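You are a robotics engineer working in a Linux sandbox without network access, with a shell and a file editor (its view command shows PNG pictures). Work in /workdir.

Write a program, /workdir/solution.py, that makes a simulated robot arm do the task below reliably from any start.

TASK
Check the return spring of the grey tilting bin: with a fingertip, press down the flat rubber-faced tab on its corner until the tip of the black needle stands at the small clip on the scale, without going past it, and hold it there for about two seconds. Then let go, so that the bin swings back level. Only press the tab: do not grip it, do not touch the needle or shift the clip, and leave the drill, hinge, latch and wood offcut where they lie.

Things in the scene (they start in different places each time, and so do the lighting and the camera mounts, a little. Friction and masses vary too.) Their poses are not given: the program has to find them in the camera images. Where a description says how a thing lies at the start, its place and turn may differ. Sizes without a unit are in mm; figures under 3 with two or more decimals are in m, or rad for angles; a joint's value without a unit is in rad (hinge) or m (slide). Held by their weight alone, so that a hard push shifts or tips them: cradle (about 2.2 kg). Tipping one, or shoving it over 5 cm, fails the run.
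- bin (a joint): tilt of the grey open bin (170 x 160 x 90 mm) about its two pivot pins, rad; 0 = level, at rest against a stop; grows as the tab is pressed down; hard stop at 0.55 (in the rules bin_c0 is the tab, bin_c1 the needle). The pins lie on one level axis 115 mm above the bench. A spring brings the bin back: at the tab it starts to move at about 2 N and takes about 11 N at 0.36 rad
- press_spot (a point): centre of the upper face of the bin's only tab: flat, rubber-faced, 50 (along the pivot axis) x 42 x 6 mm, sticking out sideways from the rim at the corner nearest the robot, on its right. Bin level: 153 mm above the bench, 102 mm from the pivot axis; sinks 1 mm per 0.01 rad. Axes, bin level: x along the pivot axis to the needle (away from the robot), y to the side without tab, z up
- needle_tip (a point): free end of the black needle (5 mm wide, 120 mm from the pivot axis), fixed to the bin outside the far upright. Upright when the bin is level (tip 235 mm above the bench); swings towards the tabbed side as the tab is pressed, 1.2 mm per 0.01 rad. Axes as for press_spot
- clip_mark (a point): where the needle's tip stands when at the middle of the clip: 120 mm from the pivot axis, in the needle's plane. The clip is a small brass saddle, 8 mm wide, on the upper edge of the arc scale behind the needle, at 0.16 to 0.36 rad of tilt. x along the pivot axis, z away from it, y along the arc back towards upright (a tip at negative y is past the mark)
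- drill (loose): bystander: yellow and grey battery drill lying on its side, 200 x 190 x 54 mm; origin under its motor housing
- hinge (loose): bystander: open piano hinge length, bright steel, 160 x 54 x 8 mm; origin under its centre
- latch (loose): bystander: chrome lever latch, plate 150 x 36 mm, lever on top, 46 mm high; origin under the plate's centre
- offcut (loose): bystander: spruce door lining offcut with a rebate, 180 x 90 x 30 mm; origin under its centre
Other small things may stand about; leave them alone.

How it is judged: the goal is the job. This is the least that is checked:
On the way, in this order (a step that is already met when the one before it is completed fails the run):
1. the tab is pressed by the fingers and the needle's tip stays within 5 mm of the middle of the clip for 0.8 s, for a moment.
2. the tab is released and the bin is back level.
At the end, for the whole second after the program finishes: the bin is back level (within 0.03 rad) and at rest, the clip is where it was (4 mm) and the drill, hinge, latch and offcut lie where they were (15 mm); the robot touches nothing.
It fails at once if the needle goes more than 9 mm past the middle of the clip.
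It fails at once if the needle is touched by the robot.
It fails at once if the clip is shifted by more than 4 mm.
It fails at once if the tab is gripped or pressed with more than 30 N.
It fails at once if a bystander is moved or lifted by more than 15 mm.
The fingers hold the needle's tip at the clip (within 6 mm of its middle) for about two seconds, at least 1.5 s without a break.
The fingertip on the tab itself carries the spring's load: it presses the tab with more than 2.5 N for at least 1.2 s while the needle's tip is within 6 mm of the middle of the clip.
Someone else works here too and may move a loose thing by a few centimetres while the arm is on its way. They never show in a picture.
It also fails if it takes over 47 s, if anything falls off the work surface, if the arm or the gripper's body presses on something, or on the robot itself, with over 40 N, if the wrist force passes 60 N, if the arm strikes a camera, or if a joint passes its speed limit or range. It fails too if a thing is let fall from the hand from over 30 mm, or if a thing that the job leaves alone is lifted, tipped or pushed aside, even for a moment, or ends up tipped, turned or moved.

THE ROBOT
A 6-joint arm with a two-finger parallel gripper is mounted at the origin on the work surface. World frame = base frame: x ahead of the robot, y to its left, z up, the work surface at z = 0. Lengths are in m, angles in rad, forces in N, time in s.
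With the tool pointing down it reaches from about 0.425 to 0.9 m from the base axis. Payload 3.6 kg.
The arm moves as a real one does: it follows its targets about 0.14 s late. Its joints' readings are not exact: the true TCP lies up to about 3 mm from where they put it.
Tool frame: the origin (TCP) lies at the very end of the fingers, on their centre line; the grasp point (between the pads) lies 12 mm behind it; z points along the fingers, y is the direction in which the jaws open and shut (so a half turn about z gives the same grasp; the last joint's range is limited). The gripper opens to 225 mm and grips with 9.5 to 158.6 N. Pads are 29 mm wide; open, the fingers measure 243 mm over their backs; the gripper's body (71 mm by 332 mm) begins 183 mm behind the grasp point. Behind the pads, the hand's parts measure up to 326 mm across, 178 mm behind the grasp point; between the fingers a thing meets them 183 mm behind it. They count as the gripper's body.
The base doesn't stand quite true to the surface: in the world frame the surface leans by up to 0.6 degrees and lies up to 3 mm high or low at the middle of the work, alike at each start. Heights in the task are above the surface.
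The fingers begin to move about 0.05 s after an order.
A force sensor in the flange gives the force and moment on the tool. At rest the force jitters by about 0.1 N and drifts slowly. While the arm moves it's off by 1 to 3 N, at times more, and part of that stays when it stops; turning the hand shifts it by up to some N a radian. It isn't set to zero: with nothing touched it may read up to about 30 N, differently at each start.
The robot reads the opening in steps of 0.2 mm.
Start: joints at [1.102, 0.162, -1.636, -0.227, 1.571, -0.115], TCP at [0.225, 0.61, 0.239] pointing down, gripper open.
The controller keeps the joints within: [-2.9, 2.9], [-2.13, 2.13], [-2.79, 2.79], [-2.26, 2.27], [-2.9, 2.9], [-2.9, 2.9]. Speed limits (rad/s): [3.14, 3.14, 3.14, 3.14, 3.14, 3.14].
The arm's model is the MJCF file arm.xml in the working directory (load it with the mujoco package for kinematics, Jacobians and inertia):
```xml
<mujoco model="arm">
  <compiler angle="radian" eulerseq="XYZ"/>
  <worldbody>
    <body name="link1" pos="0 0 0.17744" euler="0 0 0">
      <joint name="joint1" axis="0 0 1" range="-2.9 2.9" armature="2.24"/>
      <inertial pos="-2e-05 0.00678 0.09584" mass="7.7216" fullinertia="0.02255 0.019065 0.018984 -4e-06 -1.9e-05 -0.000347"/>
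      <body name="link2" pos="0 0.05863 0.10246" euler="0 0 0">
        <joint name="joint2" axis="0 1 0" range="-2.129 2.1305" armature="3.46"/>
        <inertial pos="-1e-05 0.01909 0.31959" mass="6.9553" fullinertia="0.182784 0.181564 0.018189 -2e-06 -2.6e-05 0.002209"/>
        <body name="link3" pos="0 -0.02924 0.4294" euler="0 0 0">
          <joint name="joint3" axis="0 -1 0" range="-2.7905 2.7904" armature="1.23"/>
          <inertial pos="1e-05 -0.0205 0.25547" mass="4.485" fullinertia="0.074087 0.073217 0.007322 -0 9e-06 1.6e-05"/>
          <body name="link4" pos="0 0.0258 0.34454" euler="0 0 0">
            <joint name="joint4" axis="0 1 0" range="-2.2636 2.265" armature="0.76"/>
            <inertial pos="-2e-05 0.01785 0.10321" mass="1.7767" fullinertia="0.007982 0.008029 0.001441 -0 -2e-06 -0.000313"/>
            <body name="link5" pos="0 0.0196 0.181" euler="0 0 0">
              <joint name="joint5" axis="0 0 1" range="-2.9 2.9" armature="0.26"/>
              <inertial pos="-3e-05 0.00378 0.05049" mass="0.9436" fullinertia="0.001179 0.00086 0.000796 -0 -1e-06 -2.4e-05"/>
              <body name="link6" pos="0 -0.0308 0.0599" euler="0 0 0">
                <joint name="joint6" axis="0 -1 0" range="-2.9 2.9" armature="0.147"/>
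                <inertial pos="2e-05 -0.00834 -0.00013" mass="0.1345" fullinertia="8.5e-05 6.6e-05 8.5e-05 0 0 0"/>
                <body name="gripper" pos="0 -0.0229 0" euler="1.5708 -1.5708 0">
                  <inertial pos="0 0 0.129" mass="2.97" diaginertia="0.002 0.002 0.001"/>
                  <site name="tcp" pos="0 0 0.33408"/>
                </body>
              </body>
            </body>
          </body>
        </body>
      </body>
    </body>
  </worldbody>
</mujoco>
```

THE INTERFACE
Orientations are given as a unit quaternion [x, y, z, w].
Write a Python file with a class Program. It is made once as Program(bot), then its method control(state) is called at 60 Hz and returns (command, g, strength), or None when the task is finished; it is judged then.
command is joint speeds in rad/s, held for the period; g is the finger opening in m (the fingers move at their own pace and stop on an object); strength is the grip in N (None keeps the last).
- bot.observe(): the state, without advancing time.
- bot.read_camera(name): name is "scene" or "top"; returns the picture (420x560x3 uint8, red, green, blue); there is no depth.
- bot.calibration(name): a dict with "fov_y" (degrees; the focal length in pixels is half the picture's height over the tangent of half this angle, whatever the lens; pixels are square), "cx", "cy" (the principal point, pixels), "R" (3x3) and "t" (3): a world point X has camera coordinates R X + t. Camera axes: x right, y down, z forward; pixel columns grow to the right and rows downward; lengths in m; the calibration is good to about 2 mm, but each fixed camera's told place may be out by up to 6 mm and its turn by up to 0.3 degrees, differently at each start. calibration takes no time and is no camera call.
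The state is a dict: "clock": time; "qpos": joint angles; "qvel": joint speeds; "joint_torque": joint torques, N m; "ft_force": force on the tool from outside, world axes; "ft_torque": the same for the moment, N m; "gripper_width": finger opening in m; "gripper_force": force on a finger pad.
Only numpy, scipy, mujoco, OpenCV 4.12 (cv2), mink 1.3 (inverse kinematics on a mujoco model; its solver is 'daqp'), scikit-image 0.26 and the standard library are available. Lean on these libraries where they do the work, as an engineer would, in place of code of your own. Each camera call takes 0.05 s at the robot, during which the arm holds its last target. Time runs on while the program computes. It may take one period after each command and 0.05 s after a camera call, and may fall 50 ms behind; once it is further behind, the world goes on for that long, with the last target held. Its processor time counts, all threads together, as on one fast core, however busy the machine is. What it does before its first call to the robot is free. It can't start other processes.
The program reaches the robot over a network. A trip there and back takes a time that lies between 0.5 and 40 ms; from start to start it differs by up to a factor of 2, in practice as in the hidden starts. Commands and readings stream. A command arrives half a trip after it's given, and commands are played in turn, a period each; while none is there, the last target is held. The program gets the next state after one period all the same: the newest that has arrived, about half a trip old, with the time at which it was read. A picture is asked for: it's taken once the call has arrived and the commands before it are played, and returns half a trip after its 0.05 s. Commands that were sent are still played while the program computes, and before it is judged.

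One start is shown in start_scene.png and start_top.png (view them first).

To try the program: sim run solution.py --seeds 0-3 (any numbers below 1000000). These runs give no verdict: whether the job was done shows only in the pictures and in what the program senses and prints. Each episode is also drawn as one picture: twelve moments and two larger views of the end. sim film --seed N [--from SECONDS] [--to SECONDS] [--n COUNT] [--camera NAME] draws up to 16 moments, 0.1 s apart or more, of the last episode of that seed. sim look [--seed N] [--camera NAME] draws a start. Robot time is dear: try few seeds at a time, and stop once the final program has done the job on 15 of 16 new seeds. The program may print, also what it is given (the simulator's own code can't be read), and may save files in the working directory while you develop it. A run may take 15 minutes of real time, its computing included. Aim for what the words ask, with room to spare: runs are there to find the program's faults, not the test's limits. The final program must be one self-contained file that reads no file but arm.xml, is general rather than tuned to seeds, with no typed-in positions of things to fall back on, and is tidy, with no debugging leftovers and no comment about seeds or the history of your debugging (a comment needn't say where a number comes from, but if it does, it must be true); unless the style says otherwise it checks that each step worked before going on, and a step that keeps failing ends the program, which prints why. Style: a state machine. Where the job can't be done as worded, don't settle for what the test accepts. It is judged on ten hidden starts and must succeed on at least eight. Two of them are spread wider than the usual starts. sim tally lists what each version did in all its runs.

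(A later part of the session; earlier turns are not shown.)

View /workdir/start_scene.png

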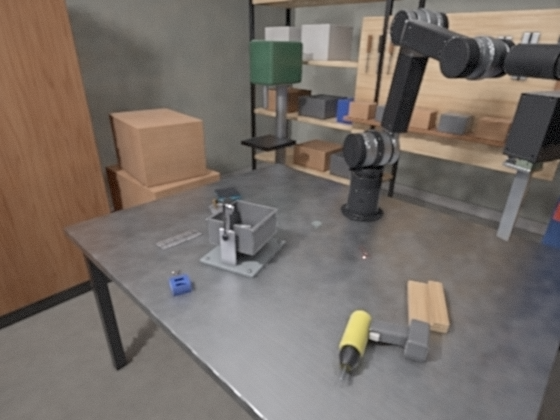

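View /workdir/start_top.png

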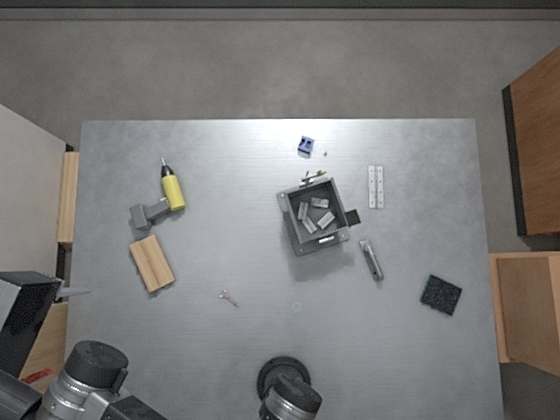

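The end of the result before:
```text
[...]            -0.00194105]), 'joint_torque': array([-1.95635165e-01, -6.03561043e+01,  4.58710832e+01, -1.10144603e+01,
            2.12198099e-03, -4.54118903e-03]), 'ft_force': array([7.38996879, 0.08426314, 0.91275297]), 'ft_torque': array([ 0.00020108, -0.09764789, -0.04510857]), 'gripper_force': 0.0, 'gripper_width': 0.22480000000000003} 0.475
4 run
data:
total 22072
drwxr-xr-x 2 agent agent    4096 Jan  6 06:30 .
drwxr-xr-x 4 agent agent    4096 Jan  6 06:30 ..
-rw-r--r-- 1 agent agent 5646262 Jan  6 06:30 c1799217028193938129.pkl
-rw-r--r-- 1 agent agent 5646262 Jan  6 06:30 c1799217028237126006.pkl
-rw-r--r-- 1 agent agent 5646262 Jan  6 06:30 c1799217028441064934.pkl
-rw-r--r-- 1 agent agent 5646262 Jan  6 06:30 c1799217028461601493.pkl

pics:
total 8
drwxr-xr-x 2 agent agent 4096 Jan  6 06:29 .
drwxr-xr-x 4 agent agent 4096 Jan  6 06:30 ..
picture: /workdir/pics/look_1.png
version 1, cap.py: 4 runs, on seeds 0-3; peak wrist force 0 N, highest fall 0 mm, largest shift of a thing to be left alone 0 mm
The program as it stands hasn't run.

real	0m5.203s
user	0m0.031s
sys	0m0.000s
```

```bash
cd /workdir; cat > view.py <<'E'
import cv2,pickle,glob,numpy as np
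D=[pickle.load(open(f,'rb')) for f in sorted(glob.glob('data/c*.pkl'))]
rows=[]
for d in D:
    rows.append(np.hstack([np.mean(d[n],0)[...,::-1].astype('uint8') for n in('scene','top')]))
    print(np.std(np.array(d['top'],float),0).mean(),np.std(np.array(d['scene'],float),0).mean(),[-d['cal'][n]['R'].T@d['cal'][n]['t'] for n in('scene','top')])
cv2.imwrite('z.png',np.vstack(rows))
E
python view.py
```

View /workdir/z.png

View /workdir/pics/look_1.png

```text
1.8985887423825674 1.3914223497451488 [array([1.25948657, 0.68771978, 0.65106947]), array([0.41471333, 0.01421577, 1.30902469])]
1.917994627997886 1.659049909238461 [array([1.24369538, 0.67574904, 0.62560786]), array([0.39024144, 0.01409749, 1.30285455])]
2.0454053024835837 1.4840692797644255 [array([1.26026021, 0.7031682 , 0.64988964]), array([0.40168187, 0.03101931, 1.30824638])]
2.1016620851869767 1.4835584572328255 [array([1.24098124, 0.69692221, 0.66412136]), array([0.40770393, 0.00365705, 1.28169335])]
```

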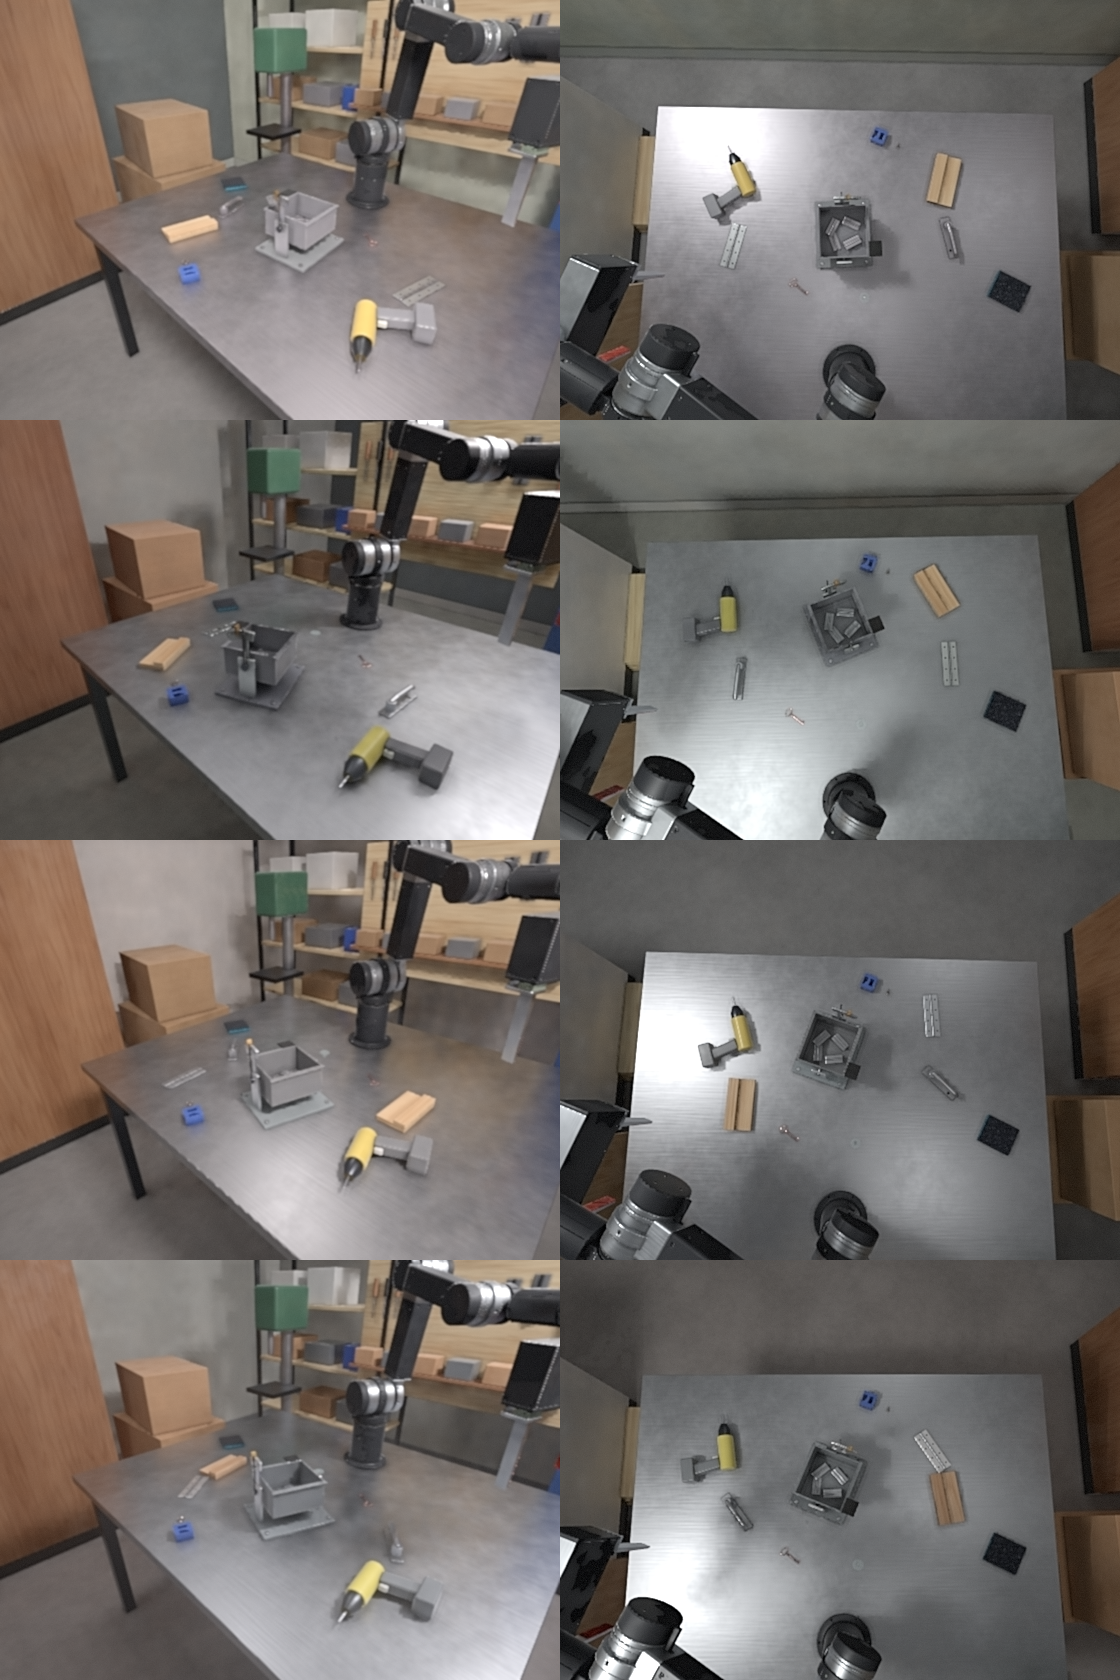

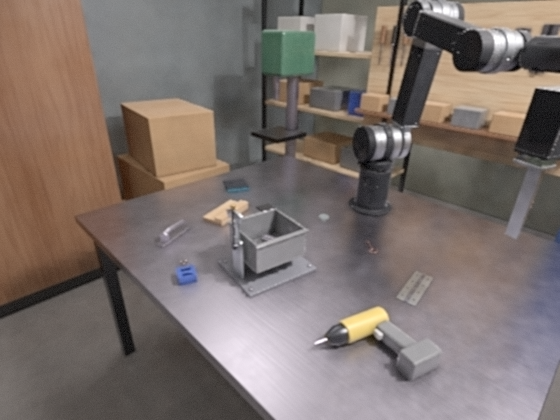

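```bash
cd /workdir; cat > view.py <<'E'
import cv2,pickle,glob,numpy as np
D=[pickle.load(open(f,'rb')) for f in sorted(glob.glob('data/c*.pkl'))]
C=[((296,230),(284,230)),((258,240),(280,202)),((285,240),(272,208)),((285,235),(272,220))]
for i,(d,c) in enumerate(zip(D,C)):
    r=[]
    for n,(x,y) in zip(('scene','top'),c):
        im=np.mean(d[n],0)[...,::-1].astype('uint8')
        r.append(cv2.resize(im[y-50:y+50,x-50:x+50],None,fx=8,fy=8,interpolation=cv2.INTER_CUBIC))
    C[i]=np.hstack(r)
cv2.imwrite('z.png',np.vstack(C[:2]));cv2.imwrite('z2.png',np.vstack(C[2:]))
E
python view.py
```

View /workdir/z.png

View /workdir/z2.png

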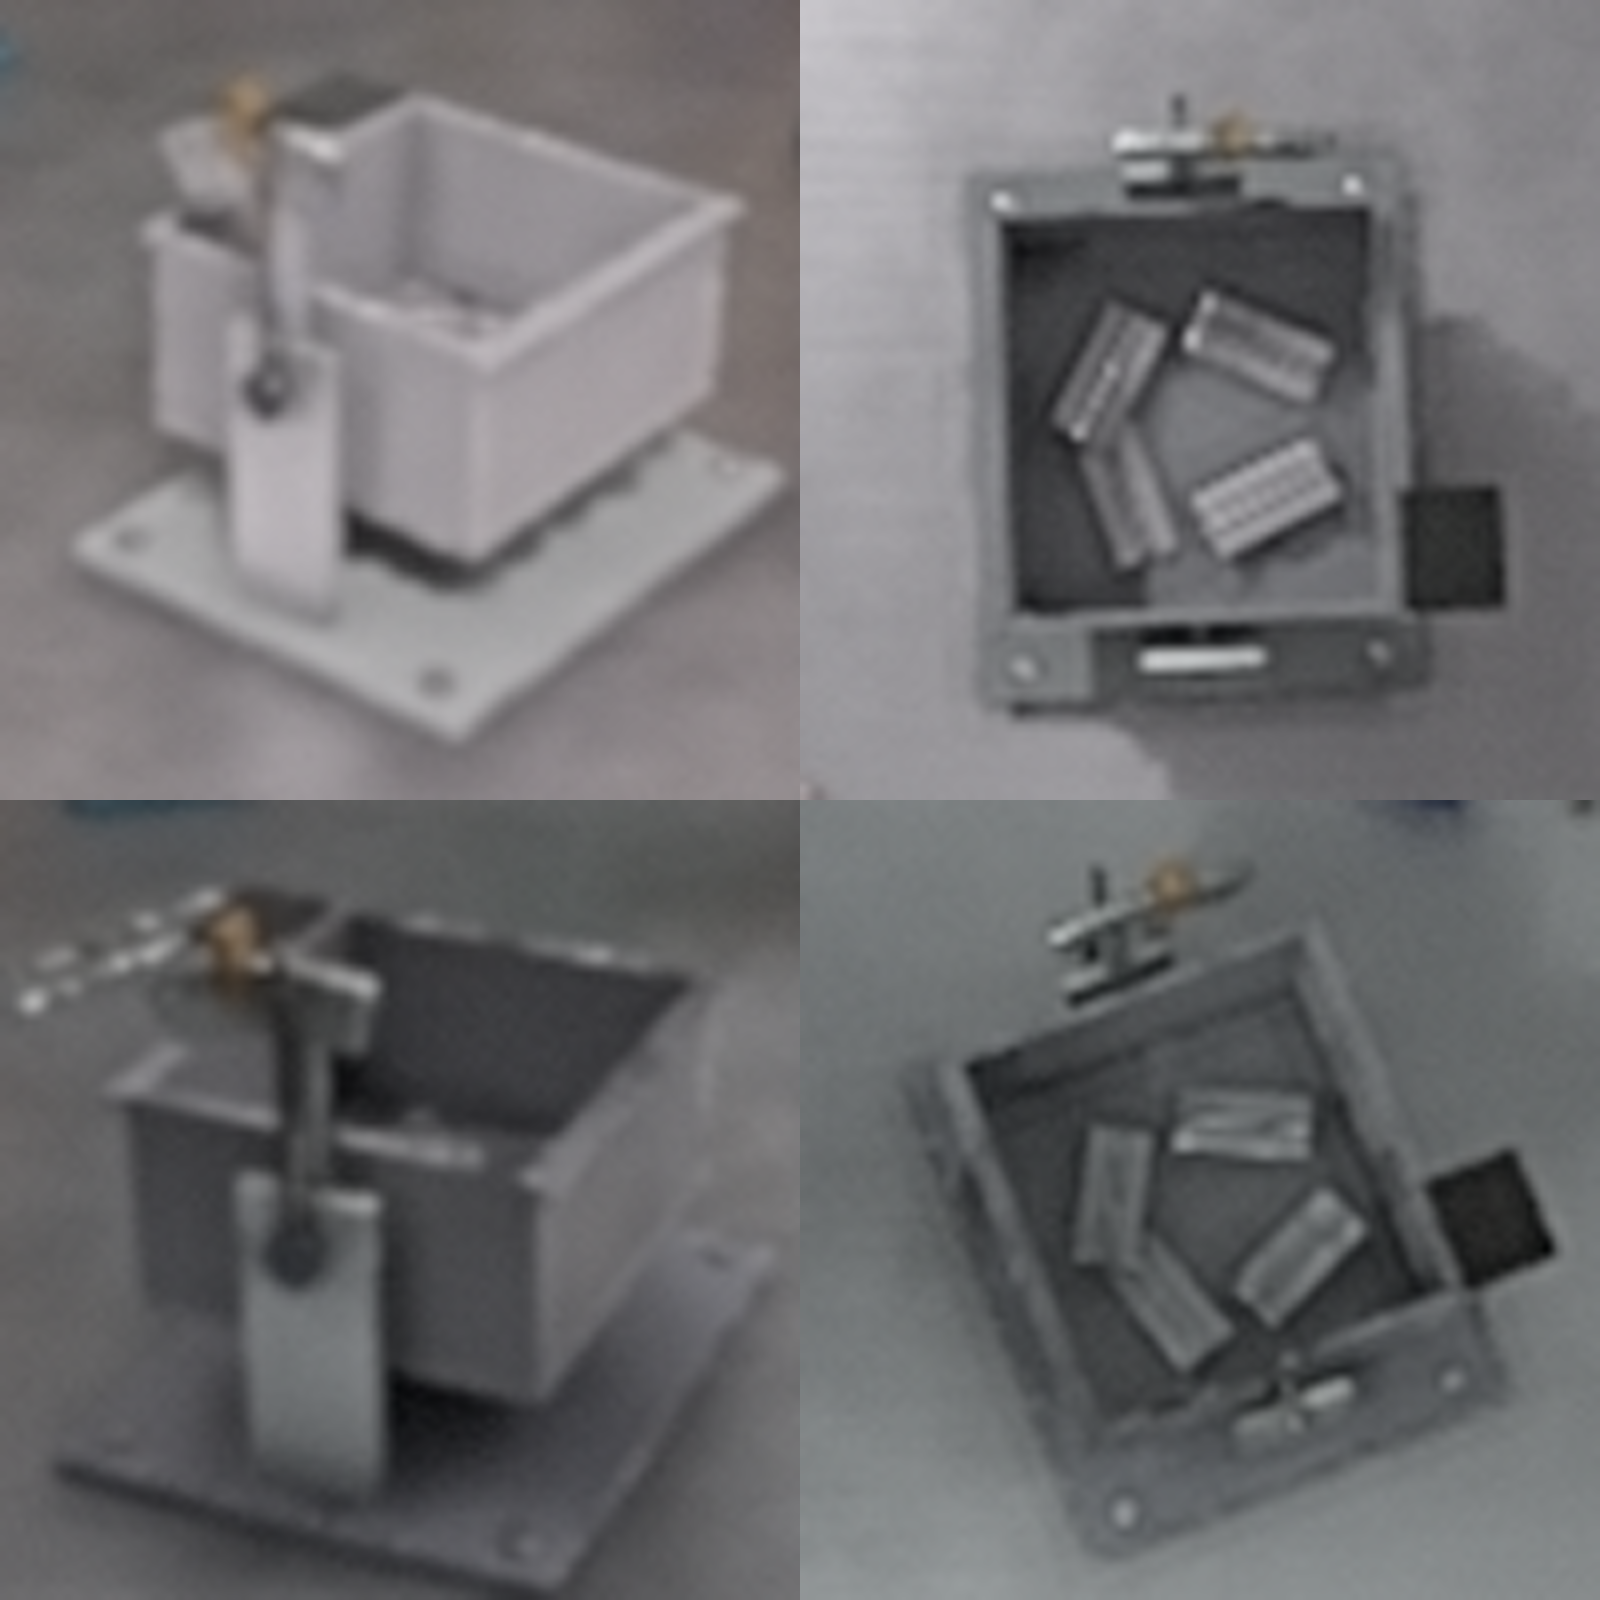

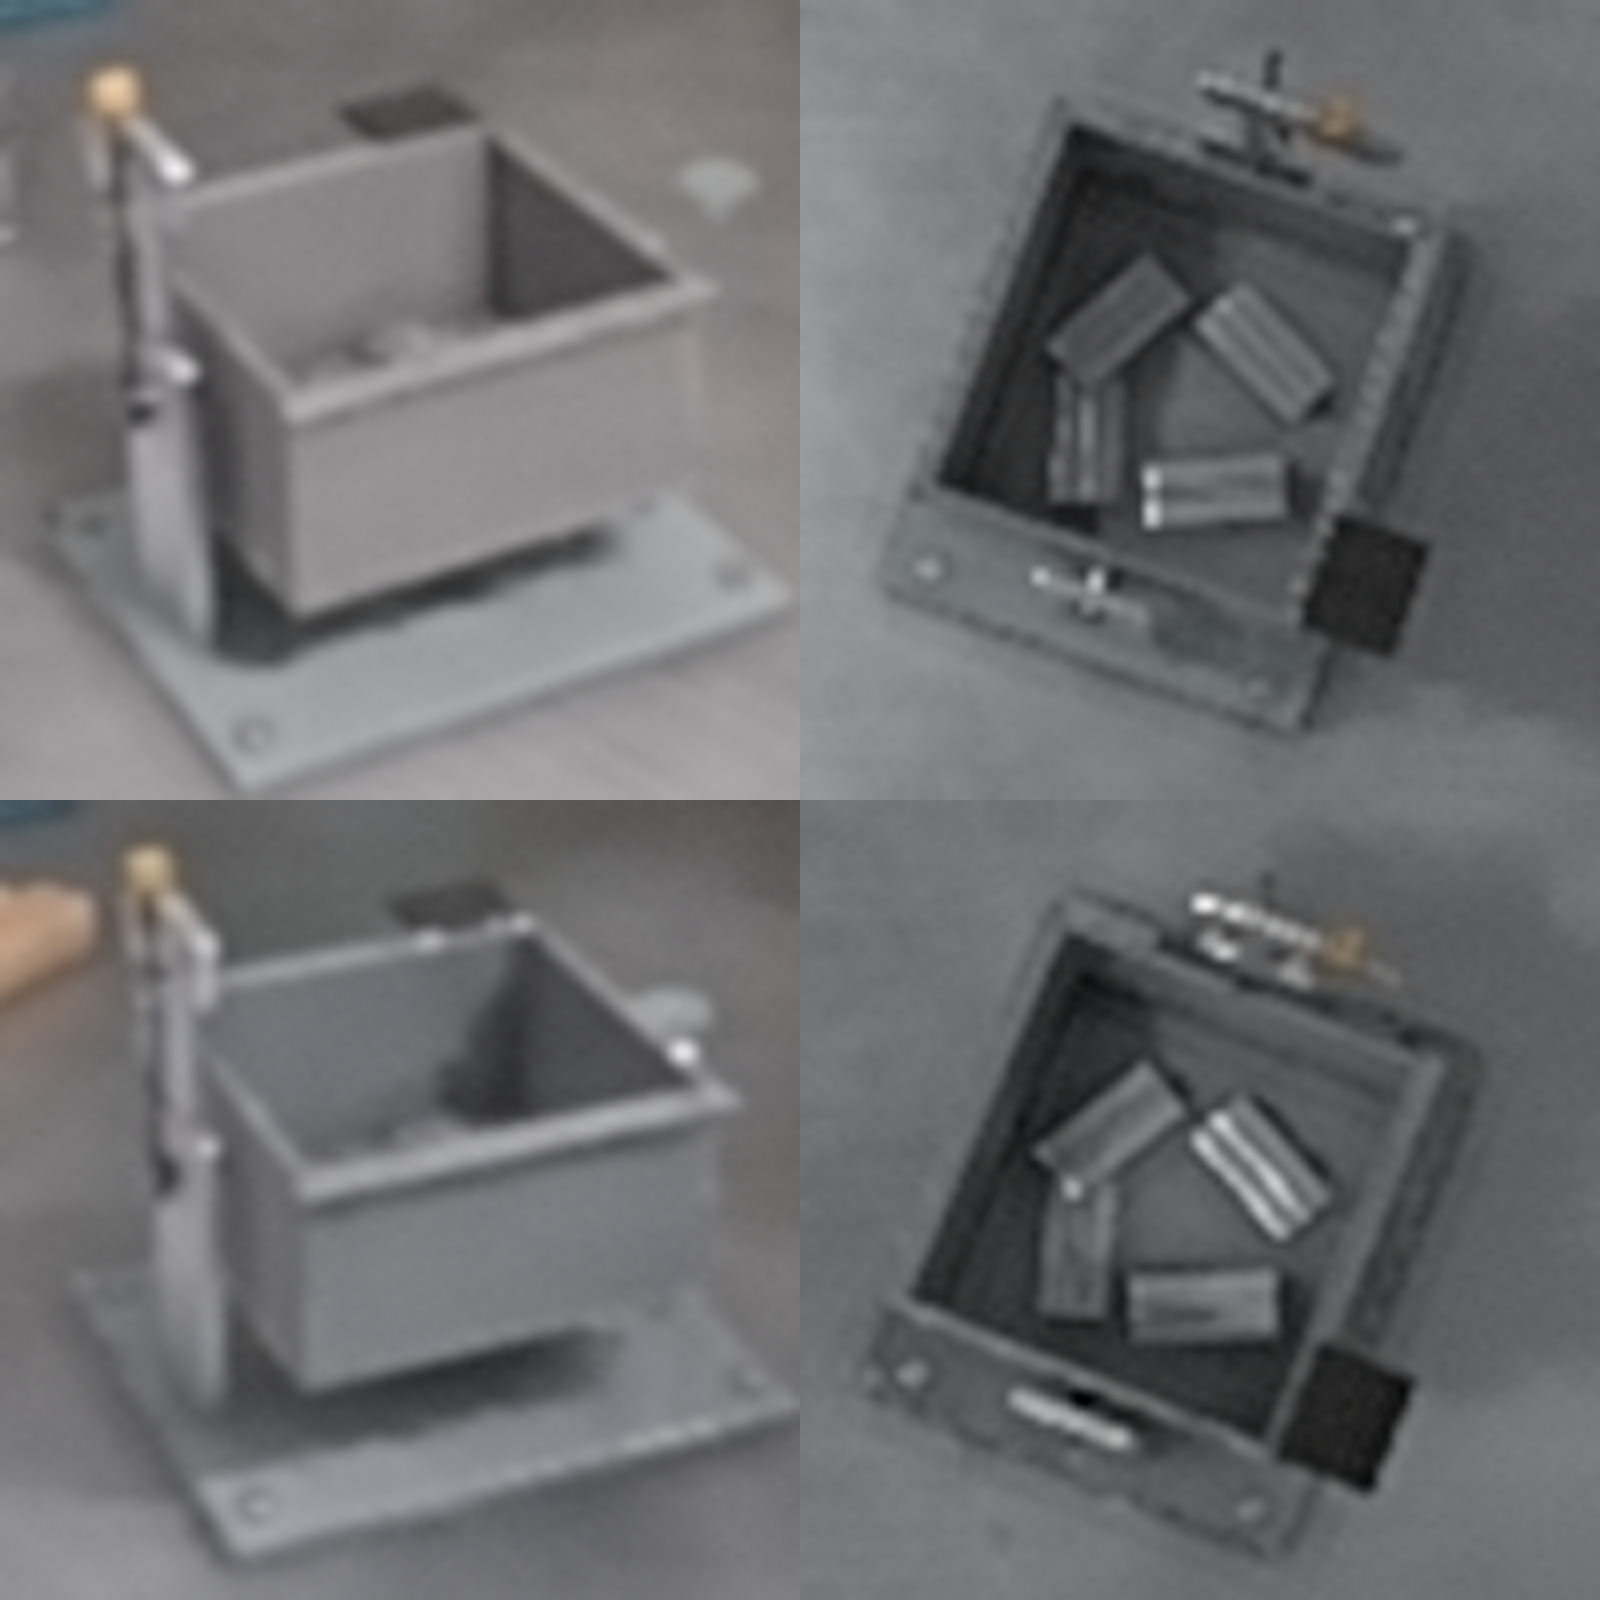

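```bash
cd /workdir; mkdir -p looks; time (for s in $(seq 4 43); do for c in top scene; do f=$(sim look --seed $s --camera $c | awk '/picture/{print $2}'); mv $f looks/${c}_$s.png; done; done); python -c "
import cv2,numpy as np
T=[cv2.resize(cv2.imread(f'looks/top_{s}.png')[135:285,200:360],None,fx=1.5,fy=1.5,interpolation=cv2.INTER_CUBIC) for s in range(4,44)]
cv2.imwrite('z.png',np.vstack([np.hstack(T[i:i+8]) for i in range(0,40,8)]))"; sim tally
```

View /workdir/z.png

```text
version 1, cap.py: 4 runs, on seeds 0-3; peak wrist force 0 N, highest fall 0 mm, largest shift of a thing to be left alone 0 mm
The program as it stands hasn't run.

real	1m29.086s
user	0m2.439s
sys	0m0.703s
```

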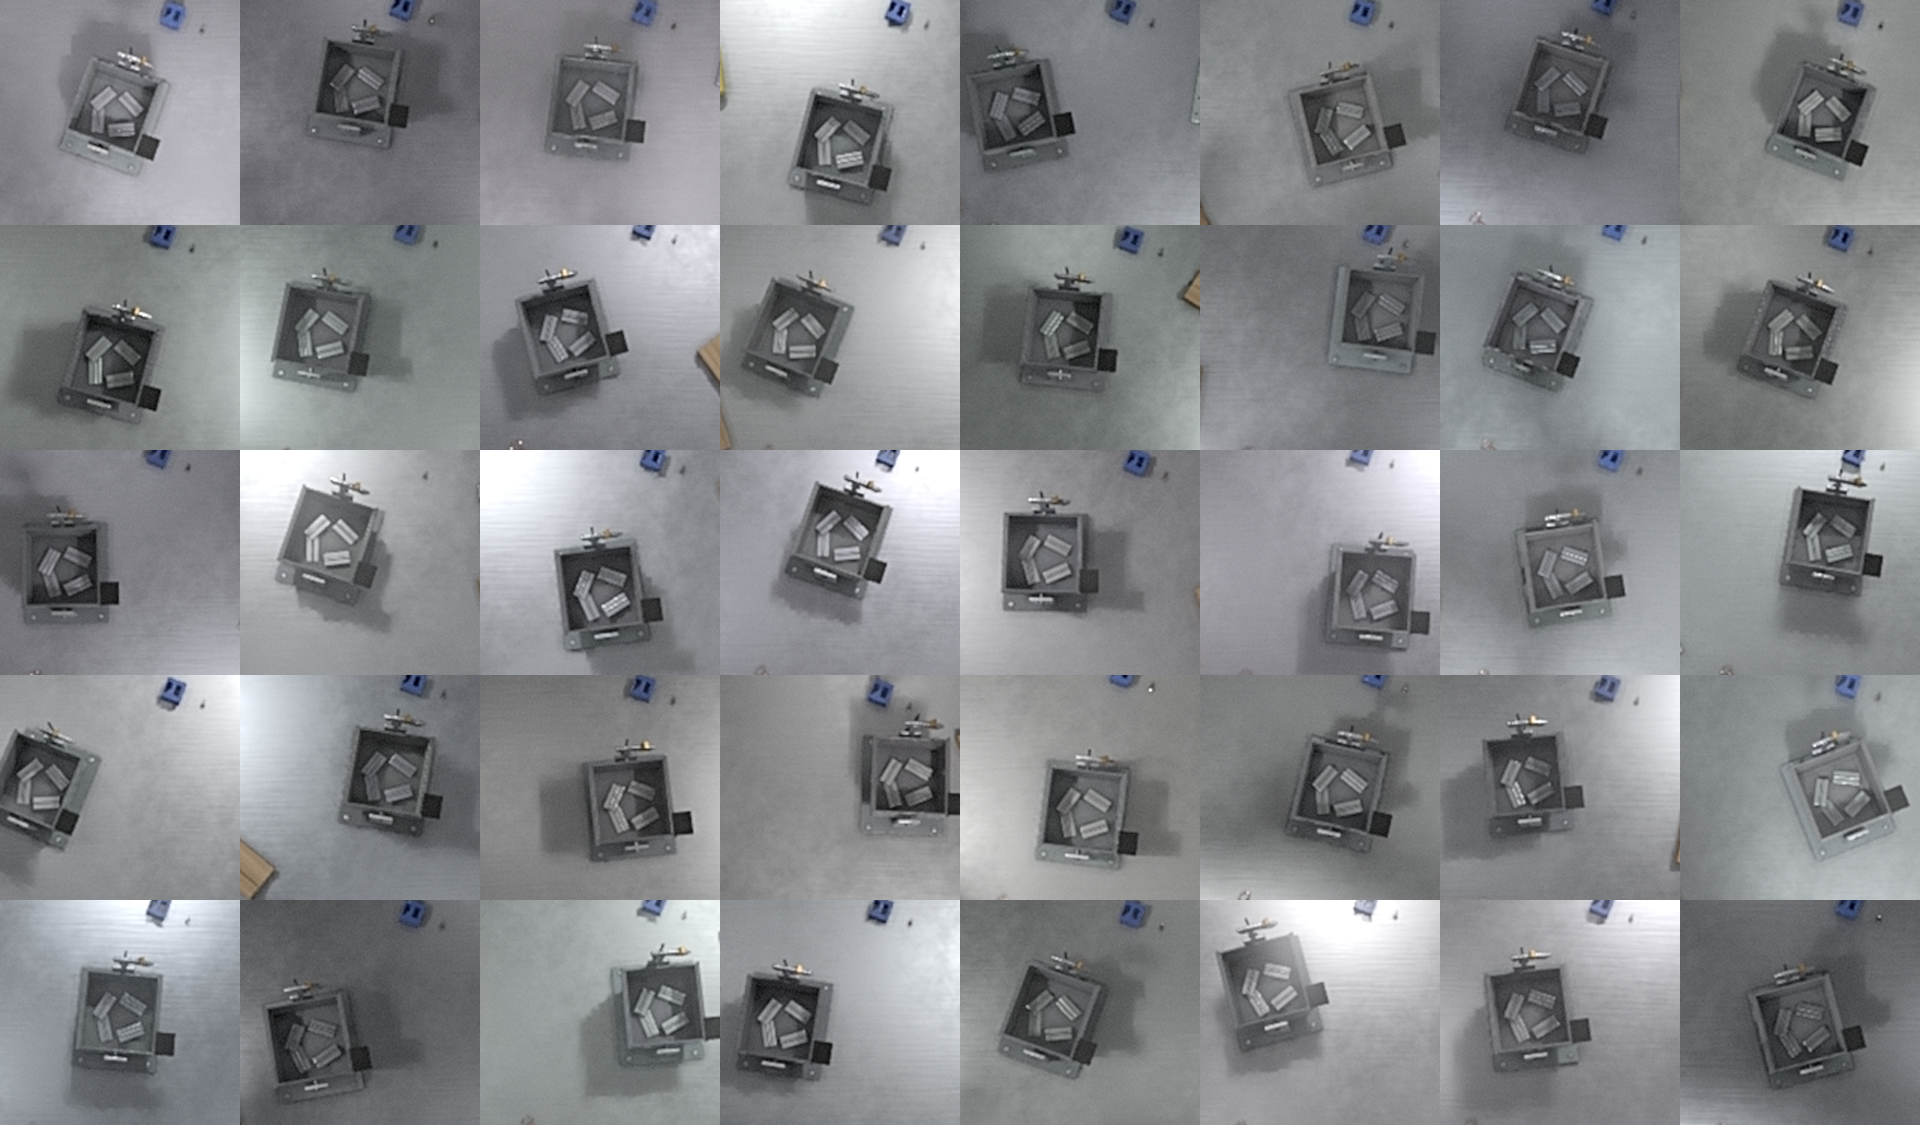

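```bash
cd /workdir; cat > geo.py <<'E'
import cv2,pickle,glob,numpy as np
from scipy.optimize import least_squares
D=[pickle.load(open(f,'rb')) for f in sorted(glob.glob('data/c*.pkl'))]
C=[((296,230),(284,230)),((258,240),(280,202)),((285,240),(272,208)),((285,235),(272,220))]
def proj(c,X):
    f=210/np.tan(np.radians(c['fov_y'])/2);p=X@c['R'].T+c['t'];return p[...,:2]/p[...,2:]*f+[c['cx'],c['cy']]
# hand labels in zoomed tiles
L={0:{'top':dict(t_of=(1502,484),t_on=(1507,607),t_if=(1400,489),t_in=(1405,611),i_fl=(1002,222),i_fr=(1372,207),i_nl=(1015,612),ntip=(1180,97),sc0=(1113,143),up_l=(1140,662),up_r=(1266,657),b_nl=(1023,668),b_nr=(1380,652),b_fl=(1001,201),b_fr=(1353,185),clip=(1233,134)),
 'scene':dict(i_fl=(485,345),i_nr=(415,112),o_fl=(487,367),o_nl=(745,203),o_fr=(138,233),o_nr=(415,92),t_on=(345,72),hub=(268,388),b_fl=(436,681),b_fr=(130,540),b_nl=(725,465),clip=(245,105),bot_fl=(475,563),p_fl=(458,735),p_fr=(72,545),p_nl=(785,470),sc0=(345,152))},
1:{'top':dict(t_of=(1517,349),t_on=(1558,450),t_if=(1425,385),t_in=(1465,487),i_fl=(965,272),i_fr=(1295,145),ntip=(1097,70),sc0=(1050,140),b_nl=(1124,712),b_nr=(1453,580),clip=(1172,85)),
 'scene':dict(o_fl=(540,378),o_fr=(105,288),hub=(297,448),b_fl=(522,740),b_nl=(715,455),clip=(232,135),bot_fl=(540,603),p_fl=(560,778),p_fr=(55,660),p_nl=(775,445),sc0=(380,187))},
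2:{'top':dict(t_of=(1430,543),t_on=(1390,658),t_if=(1338,513),t_in=(1300,628),i_fl=(1070,122),i_nl=(937,485),ntip=(1275,52),sc0=(1198,80),b_nl=(928,568),b_nr=(1258,686),b_fr=(1405,225),clip=(1338,120)),
 'scene':dict(i_fl=(297,392),i_nr=(487,137),i_nl=(675,278),o_fl=(292,412),o_nl=(718,287),t_on=(435,85),t_of=(337,110),hub=(140,410),b_fl=(254,735),b_fr=(93,522),b_nl=(735,575),clip=(115,92),bot_fl=(298,615),p_fl=(245,787),p_nl=(790,592),sc0=(185,175),ntip=(115,140))},
3:{'top':dict(t_of=(1417,578),t_on=(1373,695),t_if=(1322,543),t_in=(1280,660),i_fl=(1070,132),i_nl=(915,505),ntip=(1270,78),sc0=(1192,100),b_nl=(911,573),b_nr=(1252,708),clip=(1347,150),up_l=(1012,595),up_r=(1133,642)),
 'scene':dict(i_fl=(310,368),i_nr=(525,132),i_nl=(698,283),o_fl=(305,392),o_nl=(742,298),t_on=(490,80),t_of=(385,103),hub=(168,378),b_fl=(257,705),b_nl=(752,580),clip=(150,70),bot_fl=(305,590),p_fl=(240,755),sc0=(212,148))}}
names=sorted({k for s in L.values() for v in s.values() for k in v}-{'clip'})
def w(pose,P):
    c,s=np.cos(pose[2]),np.sin(pose[2]);return P@np.array([[c,s,0],[-s,c,0],[0,0,1]])+[pose[0],pose[1],0]
def res(v):
    P=dict(zip(names,v[:3*len(names)].reshape(-1,3)));u=v[3*len(names):];cl=u[:2];u=u[2:].reshape(4,-1);r=[]
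    for i in range(4):
        for j,n in enumerate(('scene','top')):
            for k,p in L[i][n].items():
                px=(np.array([p[0]-800*j,p[1]])+.5)/8-.5+np.array(C[i][j])-50
                X=P[k] if k!='clip' else np.array([cl[0],-cl[1]*np.sin(u[i,3]),.115+cl[1]*np.cos(u[i,3])])
                r+=list(proj(D[i]['cal'][n],w(u[i],X))+u[i,4+2*j:6+2*j]-px)
        r+=list(u[i,4:]*.15)
    for k in('t_of','t_on','t_if','t_in'): r.append((P[k][2]-.153)*1e3)
    r+=[(P['t_of'][1]-P['t_on'][1])*1e3,(P['i_fl'][1]-P['i_nl'][1])*1e4,(P['i_fl'][1]+P['i_fr'][1])*1e4,(P['i_fl'][0]+P['i_nl'][0])*1e4,(P['i_fl'][2]-P['i_fr'][2])*1e3,(P['up_l'][2]-.13)*1e3,(P['up_r'][2]-.13)*1e3]
    return np.array(r)
v0=np.r_[np.tile([0,0,.12],len(names)),.11,.12,np.array([[.55,0,y,.25,0,0,0,0] for y in(0,.35,-.35,-.35)]).ravel()]
s=least_squares(res,v0,x_scale='jac');v=s.x;print(np.std(s.fun))
for k,p in zip(names,v[:3*len(names)].reshape(-1,3)):print(k,(p*1e3).round(1))
u=v[3*len(names):];print(u[:2]);print(u[2:].reshape(4,-1).round(3))
E
python geo.py
```

```text
0.3554106393711287
b_fl [105.8  82.8  17.3]
b_fr [107.5 -73.3  20.2]
b_nl [-105.7   82.3   16.1]
b_nr [-106.6  -76.6   12.8]
bot_fl [85.2 80.9 61.8]
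hub [107.8  -1.3 115.3]
i_fl [ 79.   73.9 151.4]
i_fr [ 76.5 -73.9 151.3]
i_nl [-79.   73.9 153.8]
i_nr [-81.9 -76.7 148.3]
ntip [114.2  -1.2 225.8]
o_fl [ 84.8  81.1 148.8]
o_fr [ 87.1 -87.1 150.4]
o_nl [-89.   86.4 152.1]
o_nr [1869488.9 1391714.5 1019920.2]
p_fl [119.3 102.3  12.5]
p_fr [121.9 -97.5  11.6]
p_nl [-117.1  103.1   17.3]
sc0 [ 97.3  25.  219.8]
t_if [-37.4 -81.5 153. ]
t_in [-85.1 -81.4 153. ]
t_of [ -36.9 -121.2  152.9]
t_on [ -85.1 -121.1  153.1]
up_l [-100.6   27.   130. ]
up_r [-100.7  -24.6  130. ]
[0.098458   0.11607752]
[[ 0.478  0.035  0.069  0.181 -1.663  1.5    2.762 -1.003]
 [ 0.596  0.012  0.37   0.234 -2.019  4.622 -3.887 -1.376]
 [ 0.58   0.044 -0.313  0.288  1.355  4.948 -2.075 -4.179]
 [ 0.54   0.046 -0.377  0.328  2.219  0.138 -1.834 -1.459]]
```

```bash
cd /workdir; cat > vis.py <<'E'
import cv2
import mink
import mujoco
import numpy as np
from scipy.ndimage import gaussian_filter1d, map_coordinates
from scipy.optimize import minimize
from scipy.spatial.transform import Rotation

# The rig, in its own frame: origin mid-way along the pivot axis, x towards the needle,
# y to the side without the tab, z up.
PIVOT_HEIGHT = 0.115
TAB_CENTRE = np.array([-0.060, -0.102, 0.038])
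TAB_HALF = (0.025, 0.021)
RIM_CENTRE = np.array([0.0, 0.0, 0.036])
OPENING_HALF = (0.080, 0.075)
NEEDLE_X, NEEDLE_LENGTH = 0.110, 0.120
CLIP_X, CLIP_RADIUS = 0.099, 0.119
CLIP_RANGE = (0.16, 0.36)


def tilted(points, tilt):
    """Points fixed to the bin, in the rig's frame, with the bin at the given tilt."""
    return Rotation.from_rotvec([tilt, 0, 0]).apply(points)


def on_arc(x, radius, tilt):
    """Rig-frame points at a distance from the pivot axis, turned from upright by a tilt."""
    return np.stack(np.broadcast_arrays(x, -radius * np.sin(tilt), radius * np.cos(tilt)), -1)


def to_world(pose, points):
    """Rig-frame points in the world, for a rig standing at pose = (x, y, yaw)."""
    turn = Rotation.from_rotvec([0, 0, pose[2]]).as_matrix()
    return points @ turn.T + [pose[0], pose[1], PIVOT_HEIGHT]


def outline(centre, half, spacing=0.003, corner=0.005):
    """Points along the four sides of a level rectangle, and their outward normals."""
    points, normals = [], []
    for axis in (0, 1):
        reach = half[1 - axis] - corner
        along = np.linspace(-reach, reach, int(2 * reach / spacing))
        for sign in (-1, 1):
            normal = sign * np.eye(3)[axis]
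            points.append(centre + half[axis] * normal + np.outer(along, np.eye(3)[1 - axis]))
            normals.append(np.tile(normal, (len(along), 1)))
    return np.vstack(points), np.vstack(normals)


class View:
    """An averaged picture that can be sampled at world points."""

    def __init__(self, frames, calibration):
        rgb = np.mean(frames, axis=0, dtype=np.float32)
        self.cal = calibration
        self.focal = rgb.shape[0] / 2 / np.tan(np.radians(calibration["fov_y"]) / 2)
        self.grey = cv2.cvtColor(rgb, cv2.COLOR_RGB2GRAY)
        self.shade = np.log(self.grey + 10)
        self.warmth = rgb[..., 0] - rgb[..., 2]

    def pixels(self, points):
        p = points @ self.cal["R"].T + self.cal["t"]
        return self.focal * p[..., :2] / p[..., 2:] + [self.cal["cx"], self.cal["cy"]]

    def sample(self, channel, points):
        uv = self.pixels(points)
        return map_coordinates(channel, [uv[..., 1], uv[..., 0]], order=1, mode="nearest")


TAB_EDGE = outline(TAB_CENTRE, TAB_HALF)
OPENING_EDGE = outline(RIM_CENTRE, OPENING_HALF)
EDGE_POINTS = np.vstack([TAB_EDGE[0], OPENING_EDGE[0]])
EDGE_NORMALS = np.vstack([TAB_EDGE[1], OPENING_EDGE[1]])
EDGE_WEIGHTS = np.concatenate([np.full(len(e[0]), 0.5 / len(e[0])) for e in (TAB_EDGE, OPENING_EDGE)])


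def edge_score(view, pose):
    """How well the tab and the bin's opening, both darker than their borders, fit a pose (0..1)."""
    outside, inside = (view.sample(view.shade, to_world(pose, EDGE_POINTS + s * EDGE_NORMALS))
                       for s in (0.002, -0.002))
    return EDGE_WEIGHTS @ np.tanh((outside - inside) / 0.5)


def refine_pose(view, pose):
    steps = np.vstack([np.zeros(3), np.diag([0.002, 0.002, 0.02])])
    fit = minimize(lambda p: -edge_score(view, p), pose, method="Nelder-Mead",
                   options=dict(initial_simplex=pose + steps, xatol=1e-4, fatol=1e-4))
    return fit.x, -fit.fun


def search_rig(view):
    """Best pose of the rig anywhere in front of the robot, by matching oriented edges."""
    cell, half = 0.003, 55
    xs, ys = np.arange(0.25, 0.95, cell), np.arange(-0.55, 0.55, cell)
    plane = np.stack(np.broadcast_arrays(xs[:, None], ys[None], PIVOT_HEIGHT + TAB_CENTRE[2]), -1)
    slope = np.array(np.gradient(cv2.GaussianBlur(view.sample(view.shade, plane), (0, 0), 0.7)))
    slope /= np.hypot(np.linalg.norm(slope, axis=0), 0.08)
    found = []
    for yaw in np.radians(np.arange(-60, 61, 3)):
        turn = Rotation.from_rotvec([0, 0, yaw])
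        index = np.round(turn.apply(EDGE_POINTS)[:, :2] / cell).astype(int) + half
        score = 0
        for layer, part in zip(slope, turn.apply(EDGE_NORMALS).T):
            kernel = np.zeros((2 * half + 1,) * 2, np.float32)
            np.add.at(kernel, tuple(index.T), EDGE_WEIGHTS * part)
            score = score + cv2.filter2D(layer, -1, kernel, borderType=cv2.BORDER_CONSTANT)
        i, j = np.unravel_index(score.argmax(), score.shape)
        found.append((score[i, j], xs[i], ys[j], yaw))
    return max((refine_pose(view, np.array(f[1:])) for f in sorted(found)[-3:]), key=lambda r: r[1])
E
cat > t1.py <<'E'
from vis import *
import pickle,glob,time
D=[pickle.load(open(f,'rb')) for f in sorted(glob.glob('data/c*.pkl'))]
V=[(d['top'],d['cal']['top']) for d in D]+[([cv2.imread(f'looks/top_{s}.png')[...,::-1]],D[0]['cal']['top']) for s in range(4,44)]
T=[];A=[];P=[]
for fr,c in V:
    t=time.process_time();v=View(fr,c);p,s=search_rig(v);print(p.round(3),round(s,2),round(time.process_time()-t,2));P.append(p)
    rgb=np.mean(fr,0)
    def rect(x,y,z):
        G=np.stack(np.broadcast_arrays(x[:,None],y[None],z),-1);return np.dstack([v.sample(rgb[...,k],to_world(p,G)) for k in(2,1,0)])
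    A.append(rect(np.arange(.15,-.15,-.0004),np.arange(.15,-.15,-.0004),.037))
    im=rect(np.arange(.135,.075,-.0004),np.arange(.035,-.085,-.0004),.118).astype('uint8').copy()
    for y in (87,):cv2.line(im,(y,0),(y,25),(0,0,255))
    T.append(im)
cv2.imwrite('z.png',np.vstack([np.hstack(T[i:i+6]) for i in range(0,42,6)]));cv2.imwrite('z2.png',np.clip(np.mean(A,0)*1.6,0,255))
pickle.dump((V,P),open('data/looks.pk','wb'))
E
python t1.py
```

View /workdir/z.png

View /workdir/z2.png

```text
[0.481 0.027 0.061] 0.61 0.37
[0.601 0.025 0.363] 0.58 0.31
[ 0.593  0.05  -0.327] 0.6 0.3
[ 0.544  0.053 -0.387] 0.65 0.34
[ 0.564  0.054 -0.319] 0.57 0.36
[ 0.617  0.049 -0.133] 0.63 0.37
[ 0.578  0.058 -0.085] 0.54 0.33
[ 0.493  0.037 -0.225] 0.64 0.37
[0.558 0.185 0.226] 0.65 0.35
[ 0.532 -0.009  0.271] 0.56 0.37
[ 0.606  0.041 -0.282] 0.54 0.33
[ 0.554 -0.008 -0.333] 0.6 0.32
[ 0.504  0.056 -0.247] 0.67 0.34
[ 0.567  0.131 -0.157] 0.47 0.37
[0.567 0.117 0.286] 0.65 0.36
[ 0.569  0.14  -0.363] 0.5 0.36
[ 0.569  0.075 -0.077] 0.63 0.36
[ 0.613 -0.093 -0.101] 0.54 0.36
[ 0.58   0.096 -0.33 ] 0.6 0.38
[ 0.566  0.057 -0.33 ] 0.59 0.36
[0.537 0.164 0.049] 0.65 0.32
[ 0.611  0.108 -0.293] 0.37 0.31
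[0.494 0.036 0.151] 0.61 0.34
[ 0.621  0.04  -0.316] 0.62 0.37
[0.569 0.121 0.   ] 0.53 0.34
[ 0.491 -0.08  -0.064] 0.53 0.35
[0.54  0.03  0.175] 0.52 0.33
[ 0.621 -0.026 -0.147] 0.68 0.34
[ 0.564  0.224 -0.367] 0.64 0.37
[ 0.587 -0.023 -0.142] 0.63 0.36
[ 0.523 -0.032  0.121] 0.68 0.33
[ 0.58  -0.113 -0.009] 0.61 0.31
[ 0.501  0.03  -0.092] 0.62 0.32
[ 0.552 -0.004 -0.194] 0.63 0.34
[0.576 0.116 0.115] 0.49 0.34
[ 0.544 -0.052  0.406] 0.51 0.33
[ 0.551  0.038 -0.075] 0.58 0.35
[0.487 0.148 0.208] 0.55 0.34
[ 0.57  -0.1    0.104] 0.59 0.36
[ 0.534  0.168 -0.127] 0.66 0.39
[ 0.552  0.105 -0.314] 0.54 0.35
[0.618 0.161 0.276] 0.34 0.33
[0.556 0.103 0.141] 0.55 0.33
[0.525 0.037 0.283] 0.58 0.33
[ WARN:0@23.559] global loadsave.cpp:1063 imwrite_ Unsupported depth image for selected encoder is fallbacked to CV_8U.
```

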